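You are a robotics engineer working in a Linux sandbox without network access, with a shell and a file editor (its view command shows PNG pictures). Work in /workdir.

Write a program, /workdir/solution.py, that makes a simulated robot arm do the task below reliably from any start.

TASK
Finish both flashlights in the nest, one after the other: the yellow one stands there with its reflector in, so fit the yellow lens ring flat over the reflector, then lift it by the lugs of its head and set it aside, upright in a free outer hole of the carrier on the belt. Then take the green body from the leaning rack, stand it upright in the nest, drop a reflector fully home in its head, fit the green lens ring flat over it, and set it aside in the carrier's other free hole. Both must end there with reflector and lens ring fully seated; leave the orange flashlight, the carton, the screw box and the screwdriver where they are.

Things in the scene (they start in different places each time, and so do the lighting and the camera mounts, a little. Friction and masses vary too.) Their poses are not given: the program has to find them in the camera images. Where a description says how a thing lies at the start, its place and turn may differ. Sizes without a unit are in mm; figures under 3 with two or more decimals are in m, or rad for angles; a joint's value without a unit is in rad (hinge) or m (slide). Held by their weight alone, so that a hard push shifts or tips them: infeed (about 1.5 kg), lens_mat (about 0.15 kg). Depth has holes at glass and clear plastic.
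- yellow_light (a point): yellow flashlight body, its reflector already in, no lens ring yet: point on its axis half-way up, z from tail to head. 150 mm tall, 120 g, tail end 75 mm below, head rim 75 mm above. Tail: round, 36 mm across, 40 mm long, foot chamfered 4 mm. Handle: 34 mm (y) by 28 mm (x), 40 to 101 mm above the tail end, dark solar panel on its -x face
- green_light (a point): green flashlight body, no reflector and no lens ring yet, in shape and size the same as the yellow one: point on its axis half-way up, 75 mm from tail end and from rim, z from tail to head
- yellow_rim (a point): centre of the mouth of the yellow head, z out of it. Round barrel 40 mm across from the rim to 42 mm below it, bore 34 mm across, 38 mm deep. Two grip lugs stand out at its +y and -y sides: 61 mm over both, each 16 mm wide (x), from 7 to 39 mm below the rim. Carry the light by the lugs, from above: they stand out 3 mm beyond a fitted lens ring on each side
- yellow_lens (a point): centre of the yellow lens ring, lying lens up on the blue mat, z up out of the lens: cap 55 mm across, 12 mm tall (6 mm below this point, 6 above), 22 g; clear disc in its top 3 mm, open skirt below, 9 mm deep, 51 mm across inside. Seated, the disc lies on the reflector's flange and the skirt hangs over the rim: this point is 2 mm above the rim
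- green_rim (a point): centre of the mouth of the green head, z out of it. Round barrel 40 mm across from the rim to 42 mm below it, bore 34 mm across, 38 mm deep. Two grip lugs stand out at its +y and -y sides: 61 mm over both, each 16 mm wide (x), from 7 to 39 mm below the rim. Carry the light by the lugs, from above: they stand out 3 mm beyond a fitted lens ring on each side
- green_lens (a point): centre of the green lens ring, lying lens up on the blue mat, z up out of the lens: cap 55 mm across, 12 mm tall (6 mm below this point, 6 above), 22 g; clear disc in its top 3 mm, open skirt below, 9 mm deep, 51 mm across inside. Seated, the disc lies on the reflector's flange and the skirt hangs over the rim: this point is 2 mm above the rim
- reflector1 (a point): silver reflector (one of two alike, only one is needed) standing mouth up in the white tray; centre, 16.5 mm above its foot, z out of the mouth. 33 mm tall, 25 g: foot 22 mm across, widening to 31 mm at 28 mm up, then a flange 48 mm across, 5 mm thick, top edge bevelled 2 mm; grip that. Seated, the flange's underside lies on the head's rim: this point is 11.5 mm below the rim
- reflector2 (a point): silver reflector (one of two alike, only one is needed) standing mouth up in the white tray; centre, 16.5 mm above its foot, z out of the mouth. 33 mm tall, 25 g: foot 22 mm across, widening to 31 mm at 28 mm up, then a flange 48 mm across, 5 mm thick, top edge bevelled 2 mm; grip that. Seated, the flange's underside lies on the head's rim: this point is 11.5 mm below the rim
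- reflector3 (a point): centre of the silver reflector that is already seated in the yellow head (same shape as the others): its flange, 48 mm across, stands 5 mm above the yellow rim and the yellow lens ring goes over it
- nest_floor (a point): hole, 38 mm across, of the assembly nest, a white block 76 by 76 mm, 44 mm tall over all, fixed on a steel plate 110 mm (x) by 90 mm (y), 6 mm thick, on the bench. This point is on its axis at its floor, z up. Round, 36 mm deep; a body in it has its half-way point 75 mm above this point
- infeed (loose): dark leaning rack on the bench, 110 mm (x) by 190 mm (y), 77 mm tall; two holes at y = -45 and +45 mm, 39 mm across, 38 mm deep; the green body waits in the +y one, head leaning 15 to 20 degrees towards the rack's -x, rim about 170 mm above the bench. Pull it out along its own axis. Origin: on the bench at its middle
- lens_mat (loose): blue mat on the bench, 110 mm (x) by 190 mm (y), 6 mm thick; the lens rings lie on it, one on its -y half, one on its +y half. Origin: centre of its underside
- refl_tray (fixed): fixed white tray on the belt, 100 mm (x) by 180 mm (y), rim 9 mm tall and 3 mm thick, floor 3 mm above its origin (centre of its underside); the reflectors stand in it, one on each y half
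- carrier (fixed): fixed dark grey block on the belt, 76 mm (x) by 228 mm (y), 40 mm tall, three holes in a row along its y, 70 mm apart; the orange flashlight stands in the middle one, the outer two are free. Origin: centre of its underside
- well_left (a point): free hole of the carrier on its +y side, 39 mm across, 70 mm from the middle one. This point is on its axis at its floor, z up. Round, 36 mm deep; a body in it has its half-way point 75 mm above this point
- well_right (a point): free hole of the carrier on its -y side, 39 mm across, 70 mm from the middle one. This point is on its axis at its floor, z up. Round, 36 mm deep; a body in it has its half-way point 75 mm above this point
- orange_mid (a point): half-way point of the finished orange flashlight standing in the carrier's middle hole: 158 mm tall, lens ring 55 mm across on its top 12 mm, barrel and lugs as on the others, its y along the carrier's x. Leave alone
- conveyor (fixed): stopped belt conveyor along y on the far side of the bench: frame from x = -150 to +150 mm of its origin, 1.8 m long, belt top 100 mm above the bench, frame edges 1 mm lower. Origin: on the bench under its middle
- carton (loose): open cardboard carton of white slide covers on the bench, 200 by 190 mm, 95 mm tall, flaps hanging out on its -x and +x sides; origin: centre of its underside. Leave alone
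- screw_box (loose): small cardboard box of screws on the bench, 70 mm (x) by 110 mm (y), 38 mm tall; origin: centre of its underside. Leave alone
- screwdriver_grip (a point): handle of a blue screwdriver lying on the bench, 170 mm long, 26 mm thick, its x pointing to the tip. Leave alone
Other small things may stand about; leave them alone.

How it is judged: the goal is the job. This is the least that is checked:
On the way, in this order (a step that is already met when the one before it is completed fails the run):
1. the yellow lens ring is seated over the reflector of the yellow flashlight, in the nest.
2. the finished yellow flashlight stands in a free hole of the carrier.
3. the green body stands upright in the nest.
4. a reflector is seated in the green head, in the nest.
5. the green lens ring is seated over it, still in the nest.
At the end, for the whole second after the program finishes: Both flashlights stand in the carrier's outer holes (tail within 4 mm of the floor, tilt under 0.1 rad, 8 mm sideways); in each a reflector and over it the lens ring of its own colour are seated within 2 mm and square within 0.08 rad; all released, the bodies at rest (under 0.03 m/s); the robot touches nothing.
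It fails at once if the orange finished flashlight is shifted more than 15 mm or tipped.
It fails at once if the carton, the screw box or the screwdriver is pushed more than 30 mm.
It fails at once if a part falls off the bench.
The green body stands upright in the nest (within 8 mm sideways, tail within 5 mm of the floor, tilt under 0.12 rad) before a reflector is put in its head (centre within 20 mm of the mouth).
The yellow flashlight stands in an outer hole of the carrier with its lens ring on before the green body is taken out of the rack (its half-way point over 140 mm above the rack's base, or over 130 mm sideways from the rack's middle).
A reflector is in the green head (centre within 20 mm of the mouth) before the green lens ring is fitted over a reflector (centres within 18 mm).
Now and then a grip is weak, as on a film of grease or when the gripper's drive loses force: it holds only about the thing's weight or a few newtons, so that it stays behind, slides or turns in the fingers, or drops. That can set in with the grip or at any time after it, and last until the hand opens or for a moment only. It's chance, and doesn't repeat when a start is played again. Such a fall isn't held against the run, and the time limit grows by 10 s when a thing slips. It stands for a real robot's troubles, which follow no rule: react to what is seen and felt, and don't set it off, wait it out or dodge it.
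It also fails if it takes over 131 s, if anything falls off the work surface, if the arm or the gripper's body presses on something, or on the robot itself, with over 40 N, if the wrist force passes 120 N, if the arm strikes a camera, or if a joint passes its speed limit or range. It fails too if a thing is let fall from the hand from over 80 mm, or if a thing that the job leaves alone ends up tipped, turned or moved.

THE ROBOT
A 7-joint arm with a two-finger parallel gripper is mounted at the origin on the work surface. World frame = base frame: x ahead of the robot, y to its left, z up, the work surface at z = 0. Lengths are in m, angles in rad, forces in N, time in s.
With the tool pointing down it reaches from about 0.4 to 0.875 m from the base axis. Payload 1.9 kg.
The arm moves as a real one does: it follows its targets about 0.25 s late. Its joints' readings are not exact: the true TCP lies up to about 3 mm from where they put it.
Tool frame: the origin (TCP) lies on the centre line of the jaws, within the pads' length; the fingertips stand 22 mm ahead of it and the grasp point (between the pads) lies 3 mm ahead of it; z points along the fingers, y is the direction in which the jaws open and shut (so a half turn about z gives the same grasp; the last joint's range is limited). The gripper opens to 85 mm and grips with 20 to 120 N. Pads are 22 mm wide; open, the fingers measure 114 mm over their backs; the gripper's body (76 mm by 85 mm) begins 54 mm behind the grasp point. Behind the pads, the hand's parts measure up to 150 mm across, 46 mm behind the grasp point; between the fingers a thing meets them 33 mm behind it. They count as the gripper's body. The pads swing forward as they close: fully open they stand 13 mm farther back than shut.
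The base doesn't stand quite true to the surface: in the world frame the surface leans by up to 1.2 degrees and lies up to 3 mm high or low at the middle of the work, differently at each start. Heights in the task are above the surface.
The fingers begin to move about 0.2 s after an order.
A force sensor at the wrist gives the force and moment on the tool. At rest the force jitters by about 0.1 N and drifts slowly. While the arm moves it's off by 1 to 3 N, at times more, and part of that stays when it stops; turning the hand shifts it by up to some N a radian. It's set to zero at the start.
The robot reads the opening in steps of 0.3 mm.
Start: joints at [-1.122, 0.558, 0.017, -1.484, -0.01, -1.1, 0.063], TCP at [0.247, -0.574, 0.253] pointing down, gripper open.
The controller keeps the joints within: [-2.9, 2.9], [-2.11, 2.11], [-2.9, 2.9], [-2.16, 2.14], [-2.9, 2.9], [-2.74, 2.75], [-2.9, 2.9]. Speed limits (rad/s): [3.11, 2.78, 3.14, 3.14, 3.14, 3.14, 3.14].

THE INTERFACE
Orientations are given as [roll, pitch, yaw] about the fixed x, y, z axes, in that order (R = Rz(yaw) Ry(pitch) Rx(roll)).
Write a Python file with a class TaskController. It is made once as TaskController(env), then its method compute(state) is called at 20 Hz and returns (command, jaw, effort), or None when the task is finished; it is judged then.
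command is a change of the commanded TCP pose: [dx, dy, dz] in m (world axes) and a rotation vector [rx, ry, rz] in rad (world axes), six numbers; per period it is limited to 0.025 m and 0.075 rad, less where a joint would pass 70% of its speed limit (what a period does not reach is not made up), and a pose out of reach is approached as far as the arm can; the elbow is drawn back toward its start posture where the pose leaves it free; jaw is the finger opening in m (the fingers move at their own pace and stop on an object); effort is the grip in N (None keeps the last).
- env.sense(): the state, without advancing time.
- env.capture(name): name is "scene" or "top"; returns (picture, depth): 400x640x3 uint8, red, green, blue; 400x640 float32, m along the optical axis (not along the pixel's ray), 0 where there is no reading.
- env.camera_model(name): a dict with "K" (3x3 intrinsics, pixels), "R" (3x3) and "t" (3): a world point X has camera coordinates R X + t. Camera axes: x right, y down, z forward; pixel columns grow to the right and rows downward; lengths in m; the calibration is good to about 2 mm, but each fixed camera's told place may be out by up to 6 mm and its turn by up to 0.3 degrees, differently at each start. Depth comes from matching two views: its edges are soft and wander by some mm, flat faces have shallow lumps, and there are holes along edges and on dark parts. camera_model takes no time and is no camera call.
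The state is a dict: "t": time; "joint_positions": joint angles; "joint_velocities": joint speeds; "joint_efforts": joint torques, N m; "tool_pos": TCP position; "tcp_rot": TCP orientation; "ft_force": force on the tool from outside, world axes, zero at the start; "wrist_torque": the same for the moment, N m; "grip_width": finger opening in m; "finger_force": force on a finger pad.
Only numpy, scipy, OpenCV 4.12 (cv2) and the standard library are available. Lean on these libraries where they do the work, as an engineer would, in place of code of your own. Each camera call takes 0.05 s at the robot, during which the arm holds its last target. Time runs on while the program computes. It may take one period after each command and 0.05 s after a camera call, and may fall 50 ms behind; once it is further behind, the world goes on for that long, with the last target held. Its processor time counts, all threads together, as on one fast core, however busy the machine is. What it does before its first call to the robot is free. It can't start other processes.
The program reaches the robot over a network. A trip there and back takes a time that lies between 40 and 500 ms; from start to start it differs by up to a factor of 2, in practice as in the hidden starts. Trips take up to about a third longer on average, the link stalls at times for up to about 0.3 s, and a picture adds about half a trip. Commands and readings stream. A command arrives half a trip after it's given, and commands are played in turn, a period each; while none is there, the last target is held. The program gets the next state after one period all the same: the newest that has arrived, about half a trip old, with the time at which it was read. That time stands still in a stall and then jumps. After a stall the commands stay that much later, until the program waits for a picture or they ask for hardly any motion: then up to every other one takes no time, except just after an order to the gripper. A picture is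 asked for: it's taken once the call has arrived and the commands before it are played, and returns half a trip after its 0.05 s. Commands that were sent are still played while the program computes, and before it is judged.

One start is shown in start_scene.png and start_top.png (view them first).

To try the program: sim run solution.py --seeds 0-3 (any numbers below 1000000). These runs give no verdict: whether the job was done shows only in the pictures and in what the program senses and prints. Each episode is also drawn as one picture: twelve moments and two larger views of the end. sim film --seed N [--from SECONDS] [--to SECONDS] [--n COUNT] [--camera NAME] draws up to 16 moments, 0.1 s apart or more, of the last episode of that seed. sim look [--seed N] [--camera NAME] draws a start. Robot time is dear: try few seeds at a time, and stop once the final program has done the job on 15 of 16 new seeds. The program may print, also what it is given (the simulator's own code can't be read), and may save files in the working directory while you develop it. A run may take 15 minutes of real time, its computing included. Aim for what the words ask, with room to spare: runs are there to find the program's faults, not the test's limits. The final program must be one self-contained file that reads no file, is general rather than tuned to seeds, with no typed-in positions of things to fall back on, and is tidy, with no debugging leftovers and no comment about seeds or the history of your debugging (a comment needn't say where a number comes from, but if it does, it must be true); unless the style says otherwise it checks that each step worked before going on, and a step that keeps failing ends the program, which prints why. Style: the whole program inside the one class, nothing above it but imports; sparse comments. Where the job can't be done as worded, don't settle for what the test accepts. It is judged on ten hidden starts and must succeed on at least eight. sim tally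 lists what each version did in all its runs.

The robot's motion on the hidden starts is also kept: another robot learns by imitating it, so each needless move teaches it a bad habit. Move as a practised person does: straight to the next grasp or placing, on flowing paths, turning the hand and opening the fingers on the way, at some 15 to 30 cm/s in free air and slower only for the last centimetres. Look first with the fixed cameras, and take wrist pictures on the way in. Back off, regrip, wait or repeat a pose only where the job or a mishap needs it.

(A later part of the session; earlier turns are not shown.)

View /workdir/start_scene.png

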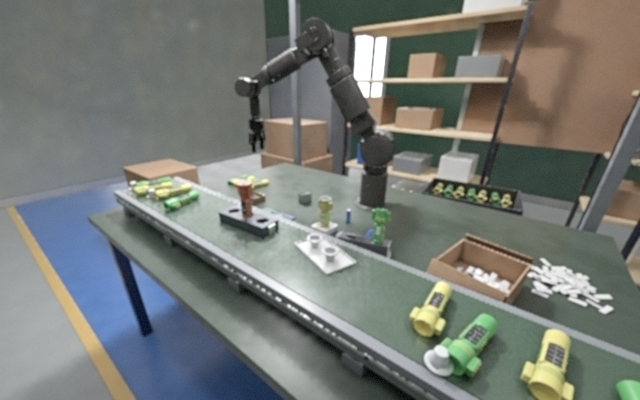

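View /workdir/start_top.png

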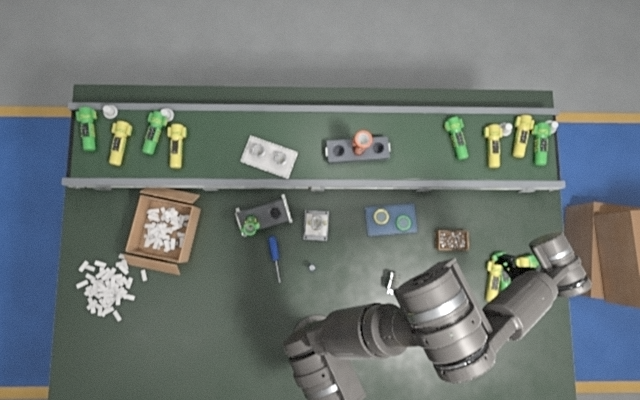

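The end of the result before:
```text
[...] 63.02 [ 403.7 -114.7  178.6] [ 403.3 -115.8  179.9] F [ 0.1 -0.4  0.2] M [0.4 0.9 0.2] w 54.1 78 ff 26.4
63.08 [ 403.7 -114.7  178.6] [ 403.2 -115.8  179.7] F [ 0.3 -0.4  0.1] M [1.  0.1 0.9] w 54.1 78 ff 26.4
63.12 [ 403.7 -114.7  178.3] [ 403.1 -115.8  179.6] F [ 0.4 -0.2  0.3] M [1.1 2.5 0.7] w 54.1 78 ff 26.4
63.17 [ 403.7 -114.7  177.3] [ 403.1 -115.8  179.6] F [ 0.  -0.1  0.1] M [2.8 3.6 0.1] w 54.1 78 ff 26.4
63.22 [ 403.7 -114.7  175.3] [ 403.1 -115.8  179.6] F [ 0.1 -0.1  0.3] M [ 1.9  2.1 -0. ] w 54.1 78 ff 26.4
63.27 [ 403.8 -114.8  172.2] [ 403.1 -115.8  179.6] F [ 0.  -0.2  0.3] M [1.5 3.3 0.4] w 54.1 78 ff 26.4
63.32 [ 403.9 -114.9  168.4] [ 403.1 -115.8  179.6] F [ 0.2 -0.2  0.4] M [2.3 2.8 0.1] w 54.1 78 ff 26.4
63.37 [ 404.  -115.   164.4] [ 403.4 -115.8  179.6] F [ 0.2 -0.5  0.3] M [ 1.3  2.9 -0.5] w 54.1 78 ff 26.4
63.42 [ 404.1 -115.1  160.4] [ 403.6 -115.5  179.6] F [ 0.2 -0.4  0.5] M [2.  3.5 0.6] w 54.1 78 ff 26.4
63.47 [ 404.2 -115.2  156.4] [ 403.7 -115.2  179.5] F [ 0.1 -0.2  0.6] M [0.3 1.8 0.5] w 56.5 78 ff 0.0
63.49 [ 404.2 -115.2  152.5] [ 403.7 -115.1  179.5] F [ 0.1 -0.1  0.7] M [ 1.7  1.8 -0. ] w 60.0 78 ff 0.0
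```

```bash
cd /workdir && python3 - <<'E'
import pickle,glob,re,numpy as np
np.set_printoptions(precision=1,suppress=True,linewidth=220)
for f in sorted(glob.glob('data/run_*')):
    D=pickle.load(open(f,'rb')); N=D['notes']; print(f[-8:-4],'cam',D['cams']['scene'][1][:3,3]*1e3,'nest',D['nest'][:2,3]*1e3)
    for k,(i,t) in enumerate(N):
        if t.startswith('load'):
            h=[x for _,x in N[:k] if x.startswith('hand')][-1]; l=[x for _,x in N[k:] if x.startswith('lower')][0]
            print('    ',D['log'][i][3][:1],'N' if D['log'][i][1][0,3]<.56 else 'C',h[5:],t,l[l.index('give') if 'give' in l else 0:][:75])
E
```

```text
0784 cam [1237.7  572.6  566.7] nest [424.  -76.2]
     y C [1.  3.  2.3] was [2.8 4.  3.5] [91 33] load [-0.1  3.4  0.2] give [0. 0. 0.] F [-0.2 -0.1  0. ] at [ 0.1 -0.3  1.2] None
     g N [2.3 4.1 4.8] was [2.3 3.7 4.5] [89 52] load [ 5.4 -2.1  0.3] give [0. 0. 0.] F [ 0.1 -0.  -0.4] at [ 0.1 -0.1  1.2] None
     g C [1.4 3.  3.5] was [1.6 3.5 3.5] [92 50] load [-0.1 -2.4  0.2] give [0. 0. 0.] F [-0.  -0.1 -0.2] at [ 0.1 -0.3  1.4] None
1248 cam [1204.   556.9  541.9] nest [ 411.1 -113.6]
     y C [ 2.7 -0.   2.8] was [ 3.1 -0.1  3.8] [92 31] load [-0.1 -2.3  0. ] give [ 1.  -1.2  0. ] F [-0.  -0.5  0.1] at [ 1.  -1.3  1.4] None
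     g N [0.9 1.9 4.5] was [2.7 0.4 3.5] [89 40] load [ 0.8 -0.6  0.3] give [-0.4 -0.4  0. ] F [ -4.1 -11.6  40. ] at [-0.6  0.4 30.7] [-0.8 -2.2 
     g N [1.3 1.3 5.4] was [2.4 0.7 3.7] [89 43] load [ 1.3 -0.9  0.5] give [-0.1  1.5 -0. ] F [-0.5  4.9  0.5] at [0.  0.5 1.3] None
     g C [ 3.2 -0.9  3.5] was [2.2 0.4 3.9] [91 35] load [ 0.2 -3.2  0.2] give [ 0.4 -1.   0. ] F [-0.1 -1.2  0.5] at [ 0.3 -1.   1.3] None
2034 cam [1206.6  560.2  565.6] nest [434.8  78.9]
     y C [3.9 2.1 1.1] was [ 3.3 -0.5  0.6] [94 61] load [ 0.2  7.8 -0.7] give [0. 0. 0.] F [2.1 0.1 0.5] at [ 0.  -0.4  1.2] None
     g N [ 2.8 -0.1  2.8] was [ 2.7 -0.4  1.3] [90 45] load [ 0.5 -0.3 -0.2] give [0.4 1.3 0. ] F [0.9 4.7 1.2] at [0.3 0.4 1.1] None
     g C [2.9 0.2 0.9] was [3.5 0.5 1.5] [91 62] load [0.2 4.3 0.1] give [ 1.3 -4.  -0.1] F [ 0.1 -0.2  0.3] at [ 1.4 -4.4  1.1] None
2575 cam [1210.3  573.3  562.3] nest [437.7  94.1]
     y C [-0.9 -1.3  0.2] was [1.3 2.2 0.7] [94 37] load [0.3 2.5 0.2] give [-1.1 -2.  -0. ] F [-1.2 -1.2  0.5] at [-0.8 -2.1  1.4] None
     g N [1.2 3.  2.6] was [1.5 2.2 0.9] [91 51] load [-2.2  0.5  0.3] give [-0.7  0.2  0. ] F [-2.6  4.3  1.4] at [-0.2 -0.7  1.2] None
     g C [0.1 1.4 2. ] was [0.3 0.8 1. ] [94 41] load [-0.8  0.6  0.1] give [0. 0. 0.] F [0.2 0.6 0.2] at [ 0.1 -0.3  1.2] None
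2716 cam [1224.8  580.8  550.9] nest [ 495.2 -117.5]
     y C [ 2.6  1.9 -1.2] was [ 2.9  1.9 -1.9] [89 35] load [0.1 1.8 0. ] give [0. 0. 0.] F [ 0.  -0.  -0.2] at [ 0.  -0.3  1.3] None
     g N [ 3.1  2.2 -1.7] was [ 3.1  2.3 -1.9] [88 34] load [-1.7  0.3  0. ] give [-0.7  0.7  0. ] F [-1.2  4.5  0.6] at [-0.5 -0.2  1.1] None
     g C [ 2.6  3.  -1.3] was [ 2.9  2.7 -0.8] [90 46] load [-0.  -1.5  0.2] give [0. 0. 0.] F [ 1.2 -0.8  0.5] at [ 0.1 -0.3  0.9] None
2843 cam [1200.7  563.2  569.4] nest [486.3 -41.4]
     y C [1.  0.1 1.1] was [1.6 0.4 2.7] [89 46] load [ 0.1 -1.1 -0.3] give [0. 0. 0.] F [0.2 0.3 0.1] at [ 0.1 -0.3  1.3] None
     g N [1.6 1.4 2. ] was [1.8 0.2 2.6] [88 45] load [3.6 1.2 0. ] give [-0.8  0.3  0. ] F [-9.2  3.9 36.4] at [ 0.  -0.3 24.9] [-1.6  0.4  3.
     g N [1.2 0.8 2.3] was [1.8 0.3 2.5] [86 42] load [1.7 0.5 0. ] give [ 0.9 -0.  -0. ] F [2.8 3.7 1. ] at [ 0.4 -0.8  1.2] None
2863 cam [1203.2  550.5  542. ] nest [470.7  86.7]
     y C [-0.5  0.2  4.5] was [-0.8  1.6  3.1] [95 45] load [ 1.  -2.  -0.5] give [-0.1 -0.6 -0. ] F [ 0.4 -2.2  0.5] at [ 0.1 -0.4  0.7] None
     g N [-0.9  1.6  3.6] was [-1.   1.5  3.3] [86 20] load [-4.8  0.6  0. ] give [1.9 3.8 0.1] F [1.7 6.3 1.7] at [1.5 2.5 1.2] None
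     g C [-0.8  1.1  6.2] was [-0.4  1.2  4.3] [96 32] load [ 0.6 -0.6 -0.1] give [ 0.6 -0.6 -0. ] F [ 0.5 -0.7 -0. ] at [ 0.3 -0.6  1.3] None
3124 cam [1218.8  577.5  578.3] nest [450.9 -83.3]
     y C [2.3 1.4 2.9] was [2.  1.7 1.6] [95 40] load [ 0.6 -3.  -0.2] give [ 2.4 -1.4  0.1] F [ 3.5 -0.8  0.8] at [ 1.6 -1.3  1.2] None
     g N [2.2 2.8 2.2] was [1.7 1.9 2.1] [90 46] load [ 3.9 -0.7  0.3] give [0.8 0.1 0. ] F [2.4 4.5 0.5] at [ 0.3 -0.8  1.2] None
     g C [1.2 1.2 2.6] was [2.  1.8 2.3] [97 46] load [-0.9  0.   0.4] give [0.4 0.2 0. ] F [1.1 1.6 0.5] at [ 0.6 -0.1  1.1] None
4299 cam [1234.3  577.4  566.9] nest [457.   94.6]
     y C [4.1 3.1 0.1] was [4.8 4.2 0.8] [87 49] load [13 30 13] give [0. 0. 0.] F [-0.  -0.1  0.1] at [ 0.  -0.3  1.3] None
     g N [5.1 3.1 3. ] was [4.7 3.8 0.9] [92 60] load [-2.   1.3  0.3] give [-0.9 -1.3 -0. ] F [-1.6  1.9  0.7] at [-0.6 -1.6  1.3] None
     g C [3.6 2.9 3.3] was [4.3 3.5 1.3] [95 55] load [ 0.2 -1.4  0.1] give [0. 0. 0.] F [ 0.1 -0.2 -0.2] at [ 0.  -0.3  1.2] None
4685 cam [1222.3  572.6  559. ] nest [461.5 -59.3]
     y C [ 1.3 -1.1  5.5] was [ 2.5 -0.6  4.4] [94 42] load [-0.   0.3  0.1] give [0. 0. 0.] F [-0.2  0.1 -0.2] at [-0.1 -1.1  1.1] None
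     g N [ 3.5 -0.9  5.9] was [ 2.8 -0.8  4.5] [88 42] load [ 0.8 -0.6  0.2] give [ 2.5 -1.6 -0. ] F [ 2.8 -0.1  0.8] at [ 2.1 -1.5  0.9] None
     g C [ 2.5 -1.   4.8] was [ 2.2 -1.   5.1] [95 49] load [ 0.4 -2.2  0. ] give [0. 0. 0.] F [0.2 0.1 0.1] at [ 0.1 -0.3  1.2] None
5813 cam [1199.   581.8  576.1] nest [431.1 106.8]
     y C [ 3.2 -3.3 -0.7] was [ 5.3 -3.8 -0.6] [88 39] load [-0.3 -4.3  0.2] give [ 3.7 -1.7 -0. ] F [3.8 0.2 0.5] at [ 2.9 -1.7  1.3] None
     g N [ 5.4 -4.5  0.1] was [ 5.2 -3.7 -0.7] [86 43] load [1.6 0.2 0.1] give [ 1.3 -4.  -0. ] F [ 0.2 -1.6  0.2] at [ 1.3 -3.6  1.3] None
     g C [ 4.5 -5.3 -0.2] was [ 4.6 -3.7 -0.1] [86 35] load [0.1 1.  0.1] give [ 0.2 -0.2 -0. ] F [ 1.4 -1.9  0.8] at [ 0.2 -0.4  1.2] None
5820 cam [1213.1  575.   575.4] nest [472.1 -98.6]
     y C [4.  0.4 7.6] was [3.5 0.9 7.2] [95 43] load [-0.1 -0.7 -0.1] [90 58] lower [ 0.2 -0.6 -0. ] [-0.2  0.   0. ] F [6.  0.6 1.6] at [ 1.  -0.3  1. ]
     g N [3.2 0.4 7.3] was [2.1 1.  7.4] [94 59] load [ 1.5 -0.5  0.1] [92 49] lower [ 1.1 -0.4 -0. ] [-0.1 -0.3 -0. ] F [-0.3 -3.5  0.7] at [ 0.1 -0.5  0
     g C [2.9 0.7 8.6] was [3.2 0.4 7.5] [94 54] load [ 0.1 -1.7  0. ] [89 31] lower [-0.1 -0.4 -0. ] [-0.5 -0.   0. ] F [5.8 2.  1.4] at [1.  0.1 0.9]
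7146 cam [1221.4  584.8  564.4] nest [471.3  26. ]
     y C [ 0.4 -0.5  1.6] was [-0.3  0.2  2.7] [91 40] load [ 0.3 -1.3 -0.2] give [ 1.9 -0.3 -0. ] F [4.1 0.6 0.9] at [ 1.1 -0.5  1.2] None
     g N [ 0. -1.  3.] was [-0.3  0.2  2.8] [89 50] load [20 15 17] give [-2.  -2.4  0. ] F [-2.5 -4.3  1.4] at [-1.5 -1.5  1.3] None
     g C [ 0.7 -0.5  4.2] was [-0.2 -0.2  2.4] [96 55] load [ 0.1 -1.8  0.1] give [ 2.2 -0.8 -0. ] F [ 3.5 -0.   0.9] at [ 1.4 -0.8  1.3] None
7339 cam [1225.   556.4  567.7] nest [ 412.4 -129.1]
     y C [ 1.9 -1.2  0.1] was [ 1.9 -0.6  0.4] [92 30] load [-0.4 -0.4  0.2] give [0. 0. 0.] F [-0.  -0.4 -0.3] at [-0.  -0.3  1.3] None
     g N [ 2.5 -2.1  1.5] was [ 2.1 -1.8  1. ] [92 63] load [ 1.9  0.3 -0.3] give [0. 0. 0.] F [0.2 0.1 0. ] at [-0.1 -0.3  1.3] None
     g C [ 1.9 -1.2  0.5] was [ 2.1 -1.5  0.8] [95 30] load [-0.3 -2.9  0.5] give [0. 0. 0.] F [-1.1 -1.4  0.7] at [-0.1 -0.3  1.2] None
7833 cam [1205.1  560.9  544.3] nest [413.4  61.4]
     y C [-0.8  3.2 -3.1] was [ 0.4  4.4 -2.8] [95 46] load [ 0.1 -0.3 -0.3] [85 32] lower [-0.7 -0.3  0. ] [-0.3 -0.   0. ] F [-0.9  0.6 13.2] at [ 0.1 -0.5  1
     g N [ 0.7  5.2 -1.8] was [ 0.1  4.3 -2.9] [85 51] load [0.5 0.7 0. ] [90 45] lower [ 0.3  0.5 -0. ] [ 0.2 -0.1 -0. ] F [ 2.5 -2.2  0.7] at [ 0.2 -0.4  0
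     g C [-0.8  3.6 -3.1] was [-0.1  4.  -2.5] [91 48] load [ 0.2 -0.7 -0.1] [92 45] lower [ 0.  -0.5 -0. ] [-0.1 -0.   0. ] F [ 1.5 -3.   6.9] at [ 0.2 -0.5  1
8014 cam [1194.3  589.1  565.9] nest [435.4  84.2]
     y C [-0.6 -0.3 -1.6] was [-1.2 -0.8 -1.3] [90 47] load [-0.2 -1.7  0.2] give [0. 0. 0.] F [ 0.6 -0.3  0.1] at [ 0.1 -0.4  1.3] None
     g N [-0.7 -1.1  0.2] was [-1.4 -0.7 -1.2] [87 55] load [ 0.9  0.1 -0. ] give [-0.2 -2.3  0. ] F [-0.2 -3.9  1.1] at [-0.1 -1.5  1.3] None
     g C [-1.2 -0.5 -1.7] was [-1.2 -0.4 -1.4] [91 45] load [-0.4 -2.1  0. ] give [ 1.2 -0.   0. ] F [4.2 1.2 1.4] at [ 0.3 -0.3  1.3] None
8374 cam [1235.9  565.7  540.7] nest [478.1 -17.3]
     y C [3.5 0.6 5.1] was [ 4.3 -0.1  4.2] [97 42] load [-0.6 -1.4  0.2] give [0. 0. 0.] F [0.1 0.1 0. ] at [ 0.1 -0.3  1.1] None
     g N [4.8 0.3 7. ] was [ 4.4 -0.1  4.6] [95 58] load [3.2 0.6 0.1] give [ 0.2 -0.2  0. ] F [ 1.8 -1.8  0.5] at [ 0.2 -0.6  1.2] None
     g C [ 3.6 -0.2  5.6] was [3.9 0.1 5. ] [93 56] load [ 0.4 -0.4  0.2] give [-0.3 -2.   0. ] F [-1.3 -2.2  0.4] at [-0.1 -1.7  1.1] None
8764 cam [1215.8  569.9  555.5] nest [ 468.1 -103.2]
```

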